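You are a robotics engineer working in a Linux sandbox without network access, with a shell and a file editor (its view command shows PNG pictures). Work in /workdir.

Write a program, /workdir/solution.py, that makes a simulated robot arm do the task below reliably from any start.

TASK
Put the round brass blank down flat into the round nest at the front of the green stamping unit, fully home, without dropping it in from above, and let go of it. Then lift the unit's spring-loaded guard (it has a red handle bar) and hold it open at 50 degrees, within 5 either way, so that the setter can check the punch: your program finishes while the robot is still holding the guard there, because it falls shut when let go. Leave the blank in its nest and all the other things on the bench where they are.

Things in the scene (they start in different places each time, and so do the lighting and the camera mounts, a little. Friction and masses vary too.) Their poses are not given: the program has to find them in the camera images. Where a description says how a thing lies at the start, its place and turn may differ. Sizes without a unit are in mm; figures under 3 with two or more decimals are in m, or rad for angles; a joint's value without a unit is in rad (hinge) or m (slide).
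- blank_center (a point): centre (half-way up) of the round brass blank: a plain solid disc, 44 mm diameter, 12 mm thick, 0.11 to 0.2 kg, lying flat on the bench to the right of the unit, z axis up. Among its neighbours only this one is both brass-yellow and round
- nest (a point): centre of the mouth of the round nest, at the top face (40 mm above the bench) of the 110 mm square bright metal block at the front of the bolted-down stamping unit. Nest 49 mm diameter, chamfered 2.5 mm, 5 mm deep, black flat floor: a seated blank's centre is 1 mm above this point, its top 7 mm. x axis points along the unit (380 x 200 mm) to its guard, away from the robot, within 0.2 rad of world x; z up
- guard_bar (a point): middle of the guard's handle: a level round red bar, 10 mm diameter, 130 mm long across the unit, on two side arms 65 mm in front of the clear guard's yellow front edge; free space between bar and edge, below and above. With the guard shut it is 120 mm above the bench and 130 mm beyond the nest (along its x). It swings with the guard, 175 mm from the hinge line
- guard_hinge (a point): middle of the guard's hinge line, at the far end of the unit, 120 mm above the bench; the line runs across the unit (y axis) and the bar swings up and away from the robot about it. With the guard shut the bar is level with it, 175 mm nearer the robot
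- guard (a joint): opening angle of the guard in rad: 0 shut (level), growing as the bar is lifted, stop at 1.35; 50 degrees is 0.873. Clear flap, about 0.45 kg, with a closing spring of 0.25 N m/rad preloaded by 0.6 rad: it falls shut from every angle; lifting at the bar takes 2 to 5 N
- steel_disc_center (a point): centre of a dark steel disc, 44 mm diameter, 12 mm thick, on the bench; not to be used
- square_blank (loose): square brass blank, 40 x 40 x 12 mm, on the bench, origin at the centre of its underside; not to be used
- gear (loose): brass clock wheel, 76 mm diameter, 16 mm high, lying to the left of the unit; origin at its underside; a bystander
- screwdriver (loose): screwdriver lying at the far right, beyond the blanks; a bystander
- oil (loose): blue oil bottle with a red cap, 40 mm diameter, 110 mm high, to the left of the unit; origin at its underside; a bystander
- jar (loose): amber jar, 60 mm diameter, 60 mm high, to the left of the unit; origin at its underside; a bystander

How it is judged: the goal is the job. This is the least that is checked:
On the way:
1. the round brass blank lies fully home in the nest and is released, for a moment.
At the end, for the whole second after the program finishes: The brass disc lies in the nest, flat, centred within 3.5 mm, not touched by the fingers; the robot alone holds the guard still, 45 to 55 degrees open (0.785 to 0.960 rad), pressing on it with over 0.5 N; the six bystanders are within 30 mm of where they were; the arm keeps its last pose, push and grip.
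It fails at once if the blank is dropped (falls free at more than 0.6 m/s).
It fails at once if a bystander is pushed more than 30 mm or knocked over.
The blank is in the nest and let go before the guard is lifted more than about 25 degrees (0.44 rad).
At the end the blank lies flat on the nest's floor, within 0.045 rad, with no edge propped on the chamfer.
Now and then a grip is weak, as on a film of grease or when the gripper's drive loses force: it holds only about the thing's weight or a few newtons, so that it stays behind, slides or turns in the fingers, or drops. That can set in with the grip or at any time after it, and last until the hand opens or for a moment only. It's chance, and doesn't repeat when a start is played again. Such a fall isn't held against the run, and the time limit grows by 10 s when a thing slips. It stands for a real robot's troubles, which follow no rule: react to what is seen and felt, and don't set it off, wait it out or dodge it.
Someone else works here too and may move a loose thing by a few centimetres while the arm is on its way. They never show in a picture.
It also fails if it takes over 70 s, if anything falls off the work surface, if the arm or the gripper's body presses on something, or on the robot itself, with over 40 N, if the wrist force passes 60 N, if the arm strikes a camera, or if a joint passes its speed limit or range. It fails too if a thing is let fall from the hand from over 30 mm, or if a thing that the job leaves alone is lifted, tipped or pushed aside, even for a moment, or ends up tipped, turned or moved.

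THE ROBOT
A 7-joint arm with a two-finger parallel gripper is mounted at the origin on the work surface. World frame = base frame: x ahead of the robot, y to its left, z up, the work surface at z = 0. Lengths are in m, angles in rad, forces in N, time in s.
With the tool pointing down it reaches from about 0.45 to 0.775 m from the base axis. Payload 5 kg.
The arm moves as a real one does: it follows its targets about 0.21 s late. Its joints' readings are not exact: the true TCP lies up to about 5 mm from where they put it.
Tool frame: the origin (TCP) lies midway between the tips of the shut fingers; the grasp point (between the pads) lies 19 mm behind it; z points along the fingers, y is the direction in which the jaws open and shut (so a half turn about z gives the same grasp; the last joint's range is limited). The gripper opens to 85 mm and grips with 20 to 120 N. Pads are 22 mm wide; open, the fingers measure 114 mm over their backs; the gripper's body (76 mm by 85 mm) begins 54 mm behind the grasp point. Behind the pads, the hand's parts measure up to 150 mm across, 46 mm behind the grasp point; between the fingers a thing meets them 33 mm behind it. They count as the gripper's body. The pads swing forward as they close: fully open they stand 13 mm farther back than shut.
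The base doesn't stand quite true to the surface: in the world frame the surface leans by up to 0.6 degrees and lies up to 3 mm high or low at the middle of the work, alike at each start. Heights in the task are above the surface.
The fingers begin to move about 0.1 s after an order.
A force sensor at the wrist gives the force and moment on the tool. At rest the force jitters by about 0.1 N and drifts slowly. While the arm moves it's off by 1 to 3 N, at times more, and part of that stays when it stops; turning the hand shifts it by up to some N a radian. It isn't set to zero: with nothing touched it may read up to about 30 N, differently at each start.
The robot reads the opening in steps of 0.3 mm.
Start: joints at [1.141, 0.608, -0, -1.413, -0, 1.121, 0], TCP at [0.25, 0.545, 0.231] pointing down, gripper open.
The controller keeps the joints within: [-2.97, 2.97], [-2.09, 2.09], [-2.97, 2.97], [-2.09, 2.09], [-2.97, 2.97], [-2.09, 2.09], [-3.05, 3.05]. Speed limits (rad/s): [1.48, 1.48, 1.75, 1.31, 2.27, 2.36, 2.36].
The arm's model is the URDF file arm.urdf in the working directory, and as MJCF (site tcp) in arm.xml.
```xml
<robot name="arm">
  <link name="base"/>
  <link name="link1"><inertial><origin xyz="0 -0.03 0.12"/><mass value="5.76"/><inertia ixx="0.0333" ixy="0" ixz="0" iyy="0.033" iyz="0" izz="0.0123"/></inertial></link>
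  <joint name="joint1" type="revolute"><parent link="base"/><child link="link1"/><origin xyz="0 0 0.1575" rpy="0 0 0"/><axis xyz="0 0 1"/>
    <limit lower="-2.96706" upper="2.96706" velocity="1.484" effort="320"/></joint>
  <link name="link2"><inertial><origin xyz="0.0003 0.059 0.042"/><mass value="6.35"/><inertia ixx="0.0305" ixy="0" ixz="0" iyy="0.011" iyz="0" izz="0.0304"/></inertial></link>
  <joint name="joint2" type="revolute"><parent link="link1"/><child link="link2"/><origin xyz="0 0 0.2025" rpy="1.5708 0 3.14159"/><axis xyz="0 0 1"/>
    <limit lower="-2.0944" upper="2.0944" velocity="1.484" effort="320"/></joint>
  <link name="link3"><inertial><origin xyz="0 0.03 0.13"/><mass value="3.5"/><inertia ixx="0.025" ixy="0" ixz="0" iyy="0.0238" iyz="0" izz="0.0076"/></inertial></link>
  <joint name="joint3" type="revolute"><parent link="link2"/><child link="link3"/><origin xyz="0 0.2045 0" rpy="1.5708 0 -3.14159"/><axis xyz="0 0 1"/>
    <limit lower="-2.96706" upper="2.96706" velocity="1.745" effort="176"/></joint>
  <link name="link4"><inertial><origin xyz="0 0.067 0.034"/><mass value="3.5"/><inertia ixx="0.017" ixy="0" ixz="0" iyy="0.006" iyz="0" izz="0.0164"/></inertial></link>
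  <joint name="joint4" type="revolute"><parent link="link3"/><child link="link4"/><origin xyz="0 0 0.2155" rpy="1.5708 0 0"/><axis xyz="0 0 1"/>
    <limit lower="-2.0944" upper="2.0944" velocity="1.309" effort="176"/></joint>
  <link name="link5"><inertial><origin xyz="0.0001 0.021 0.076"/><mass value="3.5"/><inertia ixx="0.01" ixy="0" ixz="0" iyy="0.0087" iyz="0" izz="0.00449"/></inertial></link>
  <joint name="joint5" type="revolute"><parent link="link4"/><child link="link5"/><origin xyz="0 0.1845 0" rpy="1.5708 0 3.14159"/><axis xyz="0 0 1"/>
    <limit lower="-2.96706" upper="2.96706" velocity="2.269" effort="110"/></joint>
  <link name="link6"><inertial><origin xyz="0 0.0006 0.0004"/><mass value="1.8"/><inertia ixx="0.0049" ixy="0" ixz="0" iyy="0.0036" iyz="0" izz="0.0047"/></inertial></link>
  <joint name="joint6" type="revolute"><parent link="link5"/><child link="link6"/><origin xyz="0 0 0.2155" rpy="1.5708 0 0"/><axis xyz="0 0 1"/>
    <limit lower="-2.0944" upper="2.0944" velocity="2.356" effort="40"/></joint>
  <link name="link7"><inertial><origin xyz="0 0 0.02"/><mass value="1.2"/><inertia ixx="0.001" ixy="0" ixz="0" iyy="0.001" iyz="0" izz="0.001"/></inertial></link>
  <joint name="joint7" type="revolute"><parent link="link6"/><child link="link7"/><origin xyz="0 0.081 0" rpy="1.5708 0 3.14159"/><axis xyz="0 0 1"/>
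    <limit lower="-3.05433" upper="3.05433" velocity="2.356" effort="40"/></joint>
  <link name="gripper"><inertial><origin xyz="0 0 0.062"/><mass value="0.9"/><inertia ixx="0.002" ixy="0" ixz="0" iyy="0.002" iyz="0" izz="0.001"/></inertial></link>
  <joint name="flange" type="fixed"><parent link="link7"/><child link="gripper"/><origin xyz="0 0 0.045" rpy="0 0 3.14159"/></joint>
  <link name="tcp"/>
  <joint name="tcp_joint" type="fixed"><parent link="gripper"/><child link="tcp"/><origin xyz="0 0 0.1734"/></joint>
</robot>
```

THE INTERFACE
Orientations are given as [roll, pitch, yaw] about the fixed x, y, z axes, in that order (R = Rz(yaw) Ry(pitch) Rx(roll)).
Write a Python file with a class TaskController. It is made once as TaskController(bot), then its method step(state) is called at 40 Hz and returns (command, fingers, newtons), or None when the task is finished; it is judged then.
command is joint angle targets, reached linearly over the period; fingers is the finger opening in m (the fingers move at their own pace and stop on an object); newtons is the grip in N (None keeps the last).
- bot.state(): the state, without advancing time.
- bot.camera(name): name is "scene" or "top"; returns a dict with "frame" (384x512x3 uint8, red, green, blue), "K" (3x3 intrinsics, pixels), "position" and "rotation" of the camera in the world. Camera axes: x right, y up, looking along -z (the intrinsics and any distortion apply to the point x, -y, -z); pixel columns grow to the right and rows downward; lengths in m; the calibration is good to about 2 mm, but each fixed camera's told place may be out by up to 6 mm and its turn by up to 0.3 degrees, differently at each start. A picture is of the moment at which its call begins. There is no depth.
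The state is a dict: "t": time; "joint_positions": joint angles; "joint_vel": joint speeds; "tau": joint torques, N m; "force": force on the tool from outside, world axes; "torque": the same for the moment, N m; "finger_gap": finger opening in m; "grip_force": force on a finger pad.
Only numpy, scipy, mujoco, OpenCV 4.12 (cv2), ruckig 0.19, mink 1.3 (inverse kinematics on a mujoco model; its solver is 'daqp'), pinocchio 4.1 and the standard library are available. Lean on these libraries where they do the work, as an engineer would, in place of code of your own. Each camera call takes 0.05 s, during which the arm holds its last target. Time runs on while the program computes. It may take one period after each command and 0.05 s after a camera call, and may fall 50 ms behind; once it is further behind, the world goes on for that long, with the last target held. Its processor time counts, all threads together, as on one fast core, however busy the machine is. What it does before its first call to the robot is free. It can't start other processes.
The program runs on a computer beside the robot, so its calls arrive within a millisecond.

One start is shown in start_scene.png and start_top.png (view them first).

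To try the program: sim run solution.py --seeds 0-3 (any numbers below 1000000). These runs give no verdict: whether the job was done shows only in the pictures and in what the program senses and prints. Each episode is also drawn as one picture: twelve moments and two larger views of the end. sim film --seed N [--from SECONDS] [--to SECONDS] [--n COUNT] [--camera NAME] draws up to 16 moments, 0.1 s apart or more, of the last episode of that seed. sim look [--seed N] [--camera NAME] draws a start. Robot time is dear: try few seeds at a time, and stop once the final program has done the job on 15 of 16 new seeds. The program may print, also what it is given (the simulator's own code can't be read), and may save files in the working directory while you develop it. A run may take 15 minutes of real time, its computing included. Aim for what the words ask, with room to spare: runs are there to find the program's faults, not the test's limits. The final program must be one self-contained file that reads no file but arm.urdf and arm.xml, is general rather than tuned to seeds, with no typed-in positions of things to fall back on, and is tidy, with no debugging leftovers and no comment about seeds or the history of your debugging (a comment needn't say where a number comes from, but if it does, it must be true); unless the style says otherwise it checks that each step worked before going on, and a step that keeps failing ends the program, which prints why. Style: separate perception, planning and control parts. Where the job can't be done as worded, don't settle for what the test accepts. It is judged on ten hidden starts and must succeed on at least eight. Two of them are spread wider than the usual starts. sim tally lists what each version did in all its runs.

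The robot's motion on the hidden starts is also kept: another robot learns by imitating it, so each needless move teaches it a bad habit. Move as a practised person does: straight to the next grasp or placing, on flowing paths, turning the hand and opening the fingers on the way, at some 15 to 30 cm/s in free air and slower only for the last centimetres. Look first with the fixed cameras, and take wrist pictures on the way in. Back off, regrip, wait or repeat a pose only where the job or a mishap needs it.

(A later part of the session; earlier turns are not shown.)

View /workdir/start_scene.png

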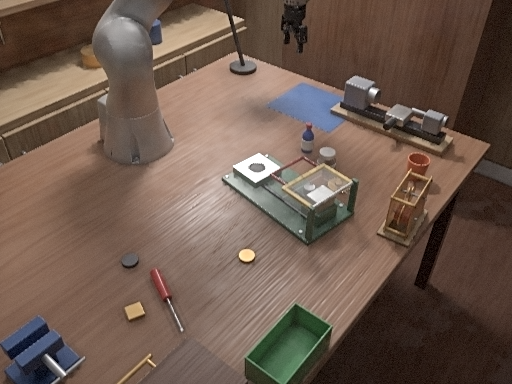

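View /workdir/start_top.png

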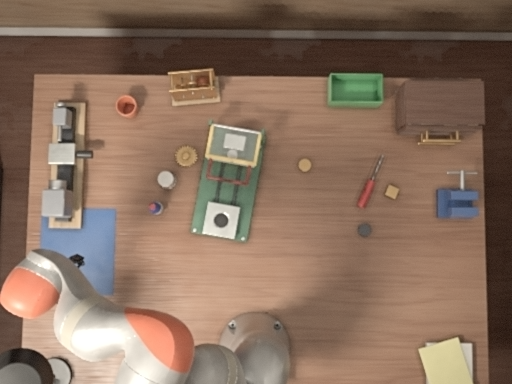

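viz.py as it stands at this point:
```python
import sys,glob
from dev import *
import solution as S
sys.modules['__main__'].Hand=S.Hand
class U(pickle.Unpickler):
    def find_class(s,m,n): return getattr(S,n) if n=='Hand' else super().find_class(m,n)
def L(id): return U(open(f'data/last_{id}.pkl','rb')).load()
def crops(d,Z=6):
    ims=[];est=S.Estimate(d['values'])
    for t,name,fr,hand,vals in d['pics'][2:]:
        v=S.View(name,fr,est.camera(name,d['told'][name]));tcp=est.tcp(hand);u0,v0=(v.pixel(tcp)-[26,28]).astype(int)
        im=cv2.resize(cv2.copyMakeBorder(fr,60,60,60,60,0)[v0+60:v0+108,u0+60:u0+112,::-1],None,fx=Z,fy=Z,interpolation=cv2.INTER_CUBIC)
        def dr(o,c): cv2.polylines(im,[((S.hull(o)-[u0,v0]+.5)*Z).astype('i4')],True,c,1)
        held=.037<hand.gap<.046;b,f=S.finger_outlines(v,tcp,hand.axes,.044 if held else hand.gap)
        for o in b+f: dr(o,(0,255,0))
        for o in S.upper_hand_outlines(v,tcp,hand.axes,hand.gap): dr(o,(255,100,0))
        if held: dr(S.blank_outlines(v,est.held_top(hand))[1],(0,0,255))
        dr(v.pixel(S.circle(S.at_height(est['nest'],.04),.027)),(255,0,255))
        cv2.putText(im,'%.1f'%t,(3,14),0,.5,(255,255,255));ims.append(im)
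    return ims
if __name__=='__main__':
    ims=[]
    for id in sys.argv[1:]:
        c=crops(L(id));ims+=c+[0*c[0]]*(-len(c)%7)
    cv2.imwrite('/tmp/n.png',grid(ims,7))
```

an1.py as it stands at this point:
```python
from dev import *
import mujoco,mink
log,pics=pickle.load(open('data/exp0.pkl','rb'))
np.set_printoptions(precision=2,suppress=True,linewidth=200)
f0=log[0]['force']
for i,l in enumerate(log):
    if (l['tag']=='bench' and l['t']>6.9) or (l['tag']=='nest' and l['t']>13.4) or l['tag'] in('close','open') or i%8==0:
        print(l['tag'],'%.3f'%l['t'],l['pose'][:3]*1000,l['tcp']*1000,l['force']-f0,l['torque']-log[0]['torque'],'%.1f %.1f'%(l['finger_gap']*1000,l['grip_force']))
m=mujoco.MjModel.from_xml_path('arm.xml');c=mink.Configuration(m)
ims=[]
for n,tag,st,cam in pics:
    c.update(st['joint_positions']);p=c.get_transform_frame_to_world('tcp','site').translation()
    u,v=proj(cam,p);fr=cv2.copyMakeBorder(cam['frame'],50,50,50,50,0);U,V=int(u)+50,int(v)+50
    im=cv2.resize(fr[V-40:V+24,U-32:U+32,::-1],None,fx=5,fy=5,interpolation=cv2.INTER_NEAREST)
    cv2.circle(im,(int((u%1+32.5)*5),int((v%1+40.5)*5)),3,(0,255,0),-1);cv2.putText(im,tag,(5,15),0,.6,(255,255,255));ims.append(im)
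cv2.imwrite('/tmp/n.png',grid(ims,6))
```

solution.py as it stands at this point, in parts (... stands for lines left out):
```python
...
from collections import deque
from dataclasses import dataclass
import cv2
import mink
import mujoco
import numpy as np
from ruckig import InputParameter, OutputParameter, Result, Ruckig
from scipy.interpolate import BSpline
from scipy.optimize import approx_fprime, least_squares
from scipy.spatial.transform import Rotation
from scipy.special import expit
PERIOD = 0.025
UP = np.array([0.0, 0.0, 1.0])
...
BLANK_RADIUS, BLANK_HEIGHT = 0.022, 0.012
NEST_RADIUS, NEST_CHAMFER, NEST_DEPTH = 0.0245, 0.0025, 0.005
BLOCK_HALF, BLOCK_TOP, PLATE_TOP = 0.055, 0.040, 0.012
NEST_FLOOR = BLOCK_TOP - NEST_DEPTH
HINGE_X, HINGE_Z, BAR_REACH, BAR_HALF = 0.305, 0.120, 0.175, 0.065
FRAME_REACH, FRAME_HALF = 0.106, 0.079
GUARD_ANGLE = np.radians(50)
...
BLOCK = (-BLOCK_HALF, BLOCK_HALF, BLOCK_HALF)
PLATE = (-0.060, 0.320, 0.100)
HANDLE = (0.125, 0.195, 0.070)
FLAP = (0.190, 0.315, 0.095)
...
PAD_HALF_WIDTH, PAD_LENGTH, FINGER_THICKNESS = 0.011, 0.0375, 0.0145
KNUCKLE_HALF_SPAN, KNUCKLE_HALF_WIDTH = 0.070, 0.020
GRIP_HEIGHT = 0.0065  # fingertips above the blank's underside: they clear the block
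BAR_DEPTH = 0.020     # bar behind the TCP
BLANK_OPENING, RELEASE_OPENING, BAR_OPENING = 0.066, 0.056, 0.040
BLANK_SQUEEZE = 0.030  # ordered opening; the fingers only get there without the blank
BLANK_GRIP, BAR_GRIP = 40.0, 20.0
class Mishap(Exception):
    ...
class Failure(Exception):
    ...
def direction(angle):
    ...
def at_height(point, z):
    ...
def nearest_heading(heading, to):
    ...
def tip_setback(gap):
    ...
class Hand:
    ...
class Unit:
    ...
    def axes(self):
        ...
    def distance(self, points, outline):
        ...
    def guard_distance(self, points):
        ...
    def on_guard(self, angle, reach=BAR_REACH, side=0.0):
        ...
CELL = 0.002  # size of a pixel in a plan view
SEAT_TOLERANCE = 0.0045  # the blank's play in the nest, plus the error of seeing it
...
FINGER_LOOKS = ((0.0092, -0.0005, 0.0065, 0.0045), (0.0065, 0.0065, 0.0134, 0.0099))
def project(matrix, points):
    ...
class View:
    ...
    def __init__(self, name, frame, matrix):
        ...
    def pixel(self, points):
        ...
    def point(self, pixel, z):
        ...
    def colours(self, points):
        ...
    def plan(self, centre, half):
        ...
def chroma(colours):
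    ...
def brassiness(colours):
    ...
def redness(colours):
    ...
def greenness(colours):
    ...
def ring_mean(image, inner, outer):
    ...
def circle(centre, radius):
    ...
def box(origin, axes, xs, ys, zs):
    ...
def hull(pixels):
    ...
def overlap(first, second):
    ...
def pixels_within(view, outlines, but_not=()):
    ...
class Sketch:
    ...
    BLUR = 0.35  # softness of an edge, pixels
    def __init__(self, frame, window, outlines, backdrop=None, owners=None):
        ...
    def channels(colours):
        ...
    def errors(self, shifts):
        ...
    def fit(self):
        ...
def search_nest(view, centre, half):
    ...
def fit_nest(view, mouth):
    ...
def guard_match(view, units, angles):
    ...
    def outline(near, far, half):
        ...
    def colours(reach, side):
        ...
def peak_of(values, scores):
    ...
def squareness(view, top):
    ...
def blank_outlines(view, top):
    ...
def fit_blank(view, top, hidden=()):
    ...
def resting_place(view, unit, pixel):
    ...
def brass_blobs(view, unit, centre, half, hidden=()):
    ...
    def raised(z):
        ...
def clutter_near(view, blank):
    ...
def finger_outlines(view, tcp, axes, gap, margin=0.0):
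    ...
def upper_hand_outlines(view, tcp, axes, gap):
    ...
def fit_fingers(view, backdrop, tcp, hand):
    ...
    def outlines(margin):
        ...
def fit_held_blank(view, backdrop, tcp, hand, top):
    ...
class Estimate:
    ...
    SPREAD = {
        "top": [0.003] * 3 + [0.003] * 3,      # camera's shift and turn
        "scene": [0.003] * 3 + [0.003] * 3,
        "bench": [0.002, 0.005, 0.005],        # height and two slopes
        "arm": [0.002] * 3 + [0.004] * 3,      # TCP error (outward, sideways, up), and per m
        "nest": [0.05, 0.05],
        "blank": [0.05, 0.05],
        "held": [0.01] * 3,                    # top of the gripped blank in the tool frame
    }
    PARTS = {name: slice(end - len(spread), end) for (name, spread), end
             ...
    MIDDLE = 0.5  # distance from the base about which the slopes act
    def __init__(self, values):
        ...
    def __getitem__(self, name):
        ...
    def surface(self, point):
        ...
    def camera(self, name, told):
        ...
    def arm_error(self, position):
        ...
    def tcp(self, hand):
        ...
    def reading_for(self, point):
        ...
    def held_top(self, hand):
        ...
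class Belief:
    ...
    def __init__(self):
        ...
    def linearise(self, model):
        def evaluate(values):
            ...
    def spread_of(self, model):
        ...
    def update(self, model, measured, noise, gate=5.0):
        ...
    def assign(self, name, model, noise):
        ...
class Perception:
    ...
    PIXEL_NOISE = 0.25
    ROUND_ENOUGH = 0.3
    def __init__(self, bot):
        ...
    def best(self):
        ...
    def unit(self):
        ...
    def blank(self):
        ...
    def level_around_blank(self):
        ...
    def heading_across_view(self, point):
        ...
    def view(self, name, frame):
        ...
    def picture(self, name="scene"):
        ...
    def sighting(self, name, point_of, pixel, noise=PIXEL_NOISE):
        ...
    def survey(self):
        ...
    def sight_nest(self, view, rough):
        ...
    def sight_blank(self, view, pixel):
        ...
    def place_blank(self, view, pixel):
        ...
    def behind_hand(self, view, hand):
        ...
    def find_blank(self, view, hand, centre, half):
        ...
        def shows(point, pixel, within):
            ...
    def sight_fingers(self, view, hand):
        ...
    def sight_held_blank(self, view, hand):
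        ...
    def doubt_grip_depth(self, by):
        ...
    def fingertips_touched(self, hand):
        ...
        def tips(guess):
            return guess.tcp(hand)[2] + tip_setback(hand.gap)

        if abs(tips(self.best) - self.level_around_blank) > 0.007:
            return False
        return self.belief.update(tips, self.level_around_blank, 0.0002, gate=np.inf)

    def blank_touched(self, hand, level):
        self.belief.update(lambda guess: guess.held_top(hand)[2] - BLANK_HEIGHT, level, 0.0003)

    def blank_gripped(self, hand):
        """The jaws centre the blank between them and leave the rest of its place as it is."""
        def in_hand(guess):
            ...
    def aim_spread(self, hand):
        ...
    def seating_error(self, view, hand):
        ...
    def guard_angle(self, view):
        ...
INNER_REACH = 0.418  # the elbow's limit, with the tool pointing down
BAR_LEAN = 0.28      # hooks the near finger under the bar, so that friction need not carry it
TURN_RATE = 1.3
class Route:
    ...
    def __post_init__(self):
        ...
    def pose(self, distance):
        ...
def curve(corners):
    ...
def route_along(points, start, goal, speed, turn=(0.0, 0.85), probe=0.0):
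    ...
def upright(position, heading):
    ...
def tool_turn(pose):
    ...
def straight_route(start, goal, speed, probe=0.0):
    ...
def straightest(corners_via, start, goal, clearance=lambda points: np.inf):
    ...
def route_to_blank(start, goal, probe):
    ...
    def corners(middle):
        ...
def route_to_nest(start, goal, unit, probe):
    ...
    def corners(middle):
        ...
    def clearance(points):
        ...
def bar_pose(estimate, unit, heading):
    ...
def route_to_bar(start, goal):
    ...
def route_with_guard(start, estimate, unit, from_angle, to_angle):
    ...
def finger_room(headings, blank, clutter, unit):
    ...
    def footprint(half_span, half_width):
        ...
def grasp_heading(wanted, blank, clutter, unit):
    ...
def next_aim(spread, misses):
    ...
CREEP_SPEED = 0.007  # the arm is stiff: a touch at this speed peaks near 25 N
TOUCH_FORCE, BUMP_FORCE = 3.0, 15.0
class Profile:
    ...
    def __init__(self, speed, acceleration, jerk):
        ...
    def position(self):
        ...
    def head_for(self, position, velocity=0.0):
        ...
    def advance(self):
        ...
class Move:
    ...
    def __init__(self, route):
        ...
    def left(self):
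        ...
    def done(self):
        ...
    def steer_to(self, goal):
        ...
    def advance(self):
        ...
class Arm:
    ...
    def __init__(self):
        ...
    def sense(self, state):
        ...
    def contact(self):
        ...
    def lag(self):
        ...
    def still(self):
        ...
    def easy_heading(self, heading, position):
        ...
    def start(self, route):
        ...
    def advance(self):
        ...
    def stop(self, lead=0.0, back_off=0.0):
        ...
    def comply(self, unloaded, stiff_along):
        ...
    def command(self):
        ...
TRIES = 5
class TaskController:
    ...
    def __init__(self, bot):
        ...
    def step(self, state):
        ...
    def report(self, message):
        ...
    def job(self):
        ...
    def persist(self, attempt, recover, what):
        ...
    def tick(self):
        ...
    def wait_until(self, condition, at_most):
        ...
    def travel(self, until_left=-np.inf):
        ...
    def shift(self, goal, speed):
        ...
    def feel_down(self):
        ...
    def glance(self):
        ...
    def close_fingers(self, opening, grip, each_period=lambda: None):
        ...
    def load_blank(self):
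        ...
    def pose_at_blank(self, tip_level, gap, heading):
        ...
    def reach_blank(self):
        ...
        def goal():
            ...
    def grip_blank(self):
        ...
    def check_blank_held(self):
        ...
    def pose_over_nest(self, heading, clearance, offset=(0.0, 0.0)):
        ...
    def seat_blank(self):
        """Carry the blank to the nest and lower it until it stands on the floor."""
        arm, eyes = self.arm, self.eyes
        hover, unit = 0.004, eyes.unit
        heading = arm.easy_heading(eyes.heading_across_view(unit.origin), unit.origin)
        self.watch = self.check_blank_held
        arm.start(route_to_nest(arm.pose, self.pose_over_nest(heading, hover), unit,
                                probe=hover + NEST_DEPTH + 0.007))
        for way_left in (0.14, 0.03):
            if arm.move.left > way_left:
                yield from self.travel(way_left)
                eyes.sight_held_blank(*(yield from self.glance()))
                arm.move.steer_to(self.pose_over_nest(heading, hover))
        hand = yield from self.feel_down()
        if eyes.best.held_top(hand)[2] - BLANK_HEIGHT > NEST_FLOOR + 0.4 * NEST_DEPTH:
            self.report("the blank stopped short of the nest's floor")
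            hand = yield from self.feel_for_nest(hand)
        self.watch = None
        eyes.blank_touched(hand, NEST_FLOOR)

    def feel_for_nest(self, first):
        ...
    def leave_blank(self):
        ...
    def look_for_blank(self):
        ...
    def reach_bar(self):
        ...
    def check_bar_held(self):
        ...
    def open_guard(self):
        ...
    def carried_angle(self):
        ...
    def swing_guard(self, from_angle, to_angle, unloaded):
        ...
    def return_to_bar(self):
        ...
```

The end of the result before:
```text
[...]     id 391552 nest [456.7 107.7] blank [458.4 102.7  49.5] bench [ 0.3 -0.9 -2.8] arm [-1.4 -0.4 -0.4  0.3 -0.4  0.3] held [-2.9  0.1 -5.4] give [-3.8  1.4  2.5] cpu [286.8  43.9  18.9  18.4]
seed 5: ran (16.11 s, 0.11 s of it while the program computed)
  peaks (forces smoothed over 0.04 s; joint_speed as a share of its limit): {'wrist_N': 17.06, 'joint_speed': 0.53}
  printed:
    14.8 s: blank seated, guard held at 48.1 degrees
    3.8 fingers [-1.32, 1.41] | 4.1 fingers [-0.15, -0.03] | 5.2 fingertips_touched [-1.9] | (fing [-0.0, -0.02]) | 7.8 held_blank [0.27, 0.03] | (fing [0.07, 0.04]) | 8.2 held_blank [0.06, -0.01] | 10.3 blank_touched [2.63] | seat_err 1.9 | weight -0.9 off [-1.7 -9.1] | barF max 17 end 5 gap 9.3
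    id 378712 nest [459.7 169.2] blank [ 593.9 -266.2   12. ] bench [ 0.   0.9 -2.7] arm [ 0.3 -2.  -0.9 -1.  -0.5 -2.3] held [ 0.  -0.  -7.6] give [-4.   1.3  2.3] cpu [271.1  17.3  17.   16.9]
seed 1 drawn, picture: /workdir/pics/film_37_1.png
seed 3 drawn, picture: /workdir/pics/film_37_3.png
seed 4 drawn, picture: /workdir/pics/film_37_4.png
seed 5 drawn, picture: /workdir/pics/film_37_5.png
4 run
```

```bash
cd /workdir; cat > an8.py <<'E'
from viz import *
np.set_printoptions(precision=2,suppress=True,linewidth=200)
ims=[];Z=10
for id in sys.argv[1:]:
    d=L(id);est=S.Estimate(d['values']);tc=[u[0] for u in d['upd'] if u[1]=='blank_touched'][0]
    P=[p for p in d['pics'][2:] if p[0]<tc][-2:]+[p for p in d['pics'] if p[0]>tc][:1]
    for k,(t,name,fr,hand,vals) in enumerate([d['pics'][1]]+P):
        est=S.Estimate(vals if k else P[0][4]);v=S.View(name,fr,est.camera(name,d['told'][name]));seat=S.at_height(est['nest'],.047)
        top=est.held_top(hand) if k in(1,2) else seat
        u0,v0=(v.pixel(top)-[22,16]).astype(int)
        im=cv2.resize(fr[v0:v0+32,u0:u0+44,::-1],None,fx=Z,fy=Z,interpolation=cv2.INTER_CUBIC)
        def dr(o,c): cv2.polylines(im,[((S.hull(o)-[u0,v0]+.5)*Z).astype('i4')],True,c,1)
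        if k==0: dr(v.pixel(S.circle(S.at_height(est['nest'],.04),.027)),(255,0,255))
        else:
            sh=S.fit_held_blank(v,d['backdrop'],est.tcp(hand),hand,top)[1] if k<3 else S.fit_blank(v,seat)-v.pixel(seat)
            for o in S.blank_outlines(v,top): dr(o+sh,(0,0,255))
            cv2.putText(im,str(sh),(3,14),0,.5,(255,255,255))
        ims.append(im)
cv2.imwrite('/tmp/n.png',grid(ims,4))
E
python an8.py 374831 401600 391552 378712; python - <<'E'
from viz import *
for id,t in((401600,3.0),(372651,3.1)):
    d=L(id);b=S.Estimate(d['pics'][2][4])['blank']
    for l in d['ticks']:
        if abs(l['t']-t)<.06: print(l['t'],l['tcp'],np.hypot(*(l['tcp'][:2]-b)),np.linalg.norm(l['tcp']-[*b,0]))
    print([round(p[0],2) for p in d['pics']])
E
```

View /tmp/n.png

```text
2.95 [ 0.42482291 -0.04847091  0.19228854] 0.2577201116476803 0.32155020891146713
2.975 [ 0.42503862 -0.05542458  0.19161436] 0.2507633577733581 0.31559202172962186
3.05 [ 0.42576578 -0.07681234  0.18940639] 0.22936487770417854 0.29746096917883647
[0.0, 0.0, 2.98, 3.38, 3.73, 3.83, 4.53, 7.8, 8.25, 11.15, 14.55, 15.12, 15.28]
3.05 [ 0.49674099 -0.06211849  0.17232178] 0.11417093988951968 0.20671187480586087
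3.075 [ 0.49929277 -0.06841443  0.1706558 ] 0.10737821252910003 0.20162708679183328
3.1 [ 0.50184936 -0.07465499  0.16878   ] 0.10063548659377276 0.19650493713877382
3.125 [ 0.5043097  -0.08079925  0.16666447] 0.09401741453935245 0.19135391550828812
3.15 [ 0.50673639 -0.08684189  0.16428162] 0.08750635126404993 0.18613385720132364
[0.0, 0.0, 2.62, 3.27, 3.6, 7.38, 7.85, 8.3, 11.78, 12.2, 15.1, 18.57, 18.65]
```

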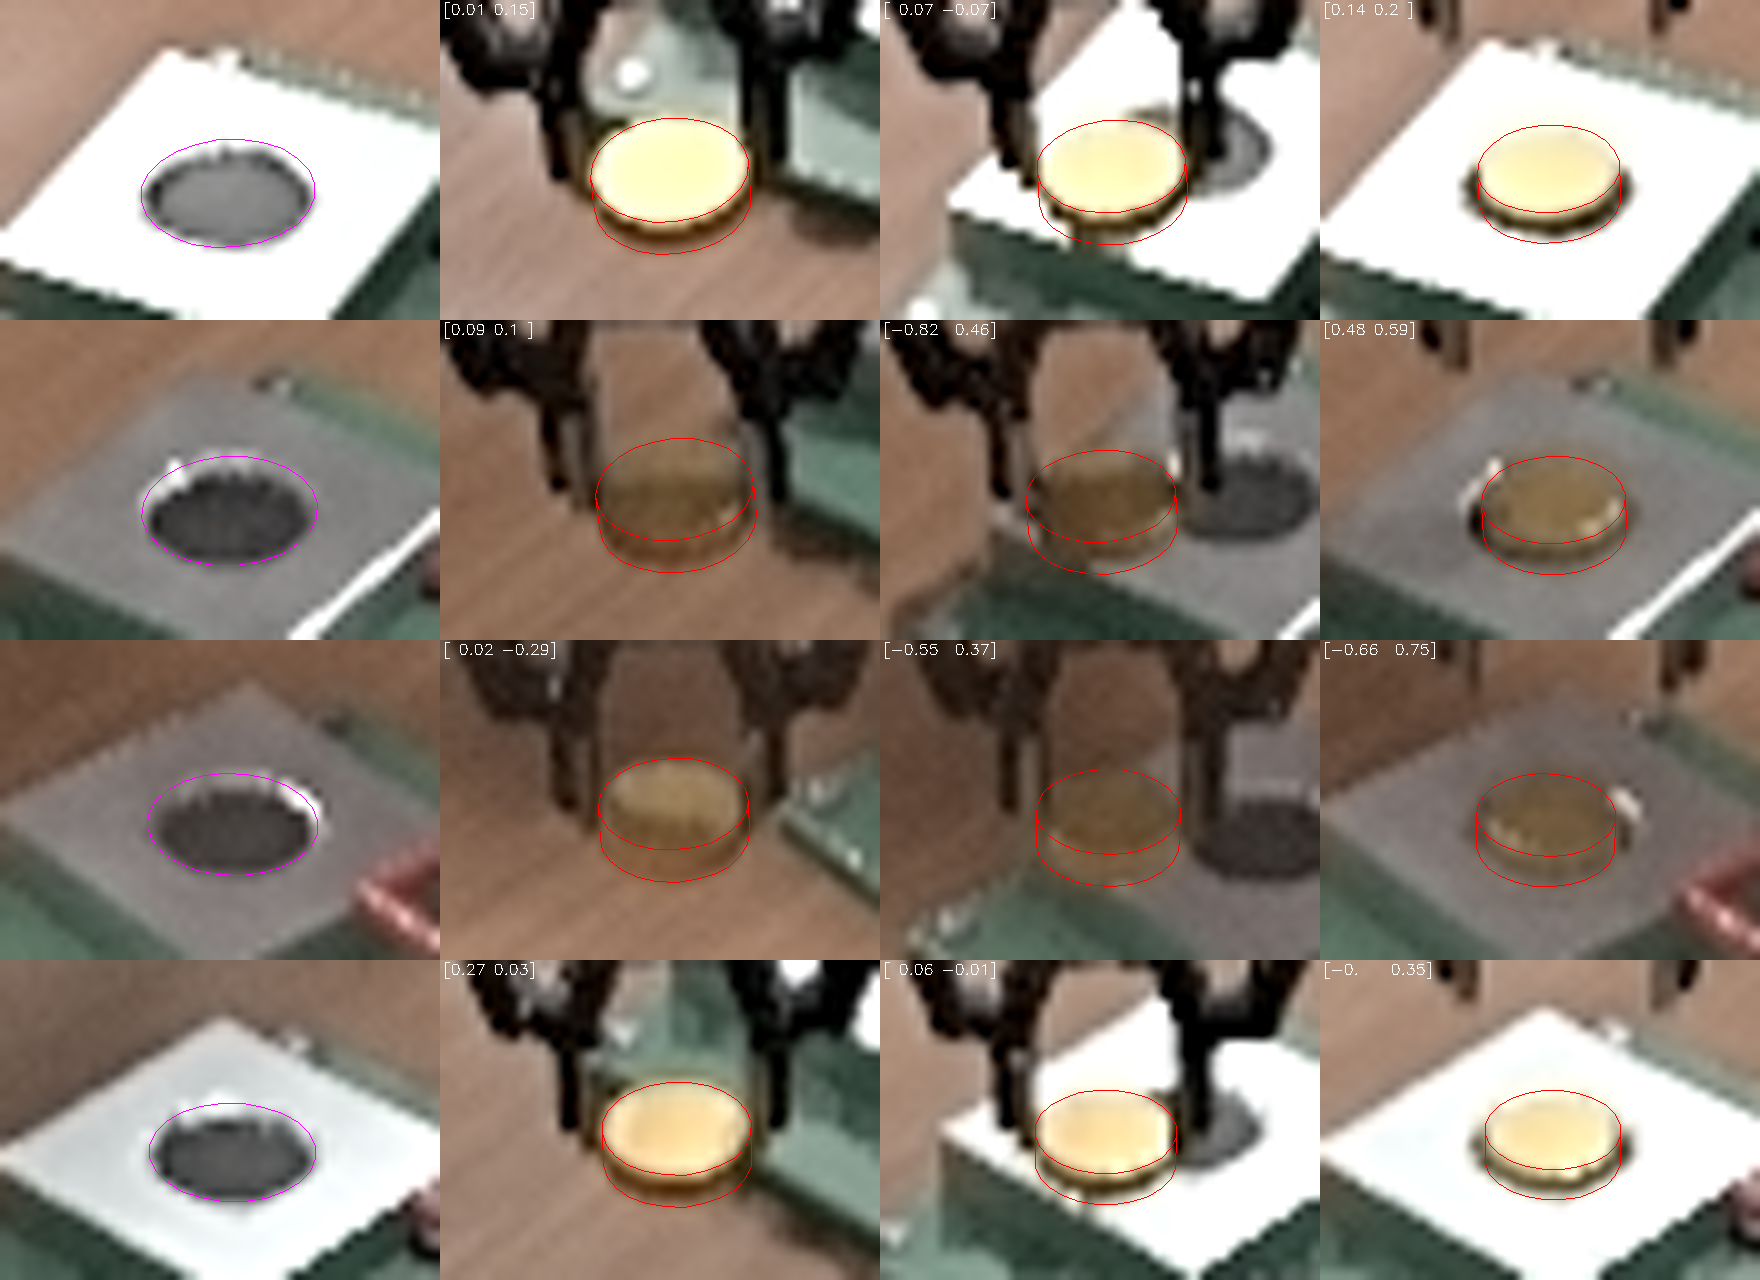

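```bash
cd /workdir; cat > lean.py <<'E'
from viz import *
np.set_printoptions(precision=2,suppress=True,linewidth=200)
R=[]
for f in sorted(glob.glob('data/last_*.pkl')):
    d=L(f[10:-4]);T={l['t']:l for l in d['ticks']};U_=d['upd']
    tn=[u[0] for u in U_ if u[1]=='blank_touched']
    if not tn: continue
    tb=[u[0] for u in U_ if u[1]=='fingertips_touched' and u[0]<tn[0]][-1];b=T[tb]['tcp'].copy();b[2]+=S.tip_setback(T[tb]['finger_gap'])
    g=[l for l in d['ticks'] if l['t']>tb and l['grip_force']>35 and l['finger_gap']<.045][2]['tcp'];n=T[tn[0]]['tcp'].copy();n[2]-=g[2]-b[2]+.035
    R.append(np.r_[b,n]);print(f[10:-4],b*1e3,n*1e3,'%.2f'%((n[2]-b[2])*1e3))
R=np.array(R);D=R[:,3:]-R[:,:3];ok=np.abs(D[:,2]-np.median(D[:,2]))<.0025;R=R[ok];D=D[ok]
rr=lambda P:np.hypot(P[:,0],P[:,1])
for name,A in(('xy',D[:,:2]),('y',D[:,1:2]),('xy1',np.c_[D[:,:2],np.ones(len(D))]),('xyr',np.c_[D[:,:2],rr(R[:,3:])-rr(R)])):
    c=np.linalg.lstsq(A,D[:,2],rcond=None)[0];print(name,c*1e3,'res',(D[:,2]-A@c)*1e3)
P=np.r_[R[:,:3],R[:,3:]];A=np.c_[np.ones(len(P)),P[:,0]-.5,P[:,1]];c=np.linalg.lstsq(A,P[:,2],rcond=None)[0];print('abs',c*1e3,np.std(P[:,2]-A@c)*1e3)
E
python lean.py
```

```text
372651 [ 555.66 -177.01    1.59] [447.46 133.41   0.39] -1.20
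374831 [ 507.17 -245.18    1.8 ] [419.07  42.32   0.51] -1.29
375495 [ 526.43 -235.55    1.8 ] [460.07  92.67   0.5 ] -1.30
378712 [ 593.39 -263.03    2.08] [459.92 169.52   0.27] -1.81
391552 [ 362.43 -224.9     1.5 ] [459.02 107.28   0.54] -0.95
401600 [ 418.59 -279.05    1.77] [421.57  29.07   0.57] -1.20
xy [ 1.9  -3.59] res [ 0.12 -0.09  0.   -0.01  0.06 -0.1 ]
y [-3.89] res [ 0.01 -0.17 -0.02 -0.13  0.34 -0.  ]
xy1 [ 1.94 -3.34 -0.09] res [ 0.13 -0.08  0.01 -0.03  0.05 -0.09]
xyr [-0.64 -3.1   3.16] res [ 0.06 -0.01  0.01 -0.06 -0.    0.01]
abs [ 0.92  1.95 -3.56] 0.056599604636833944
```

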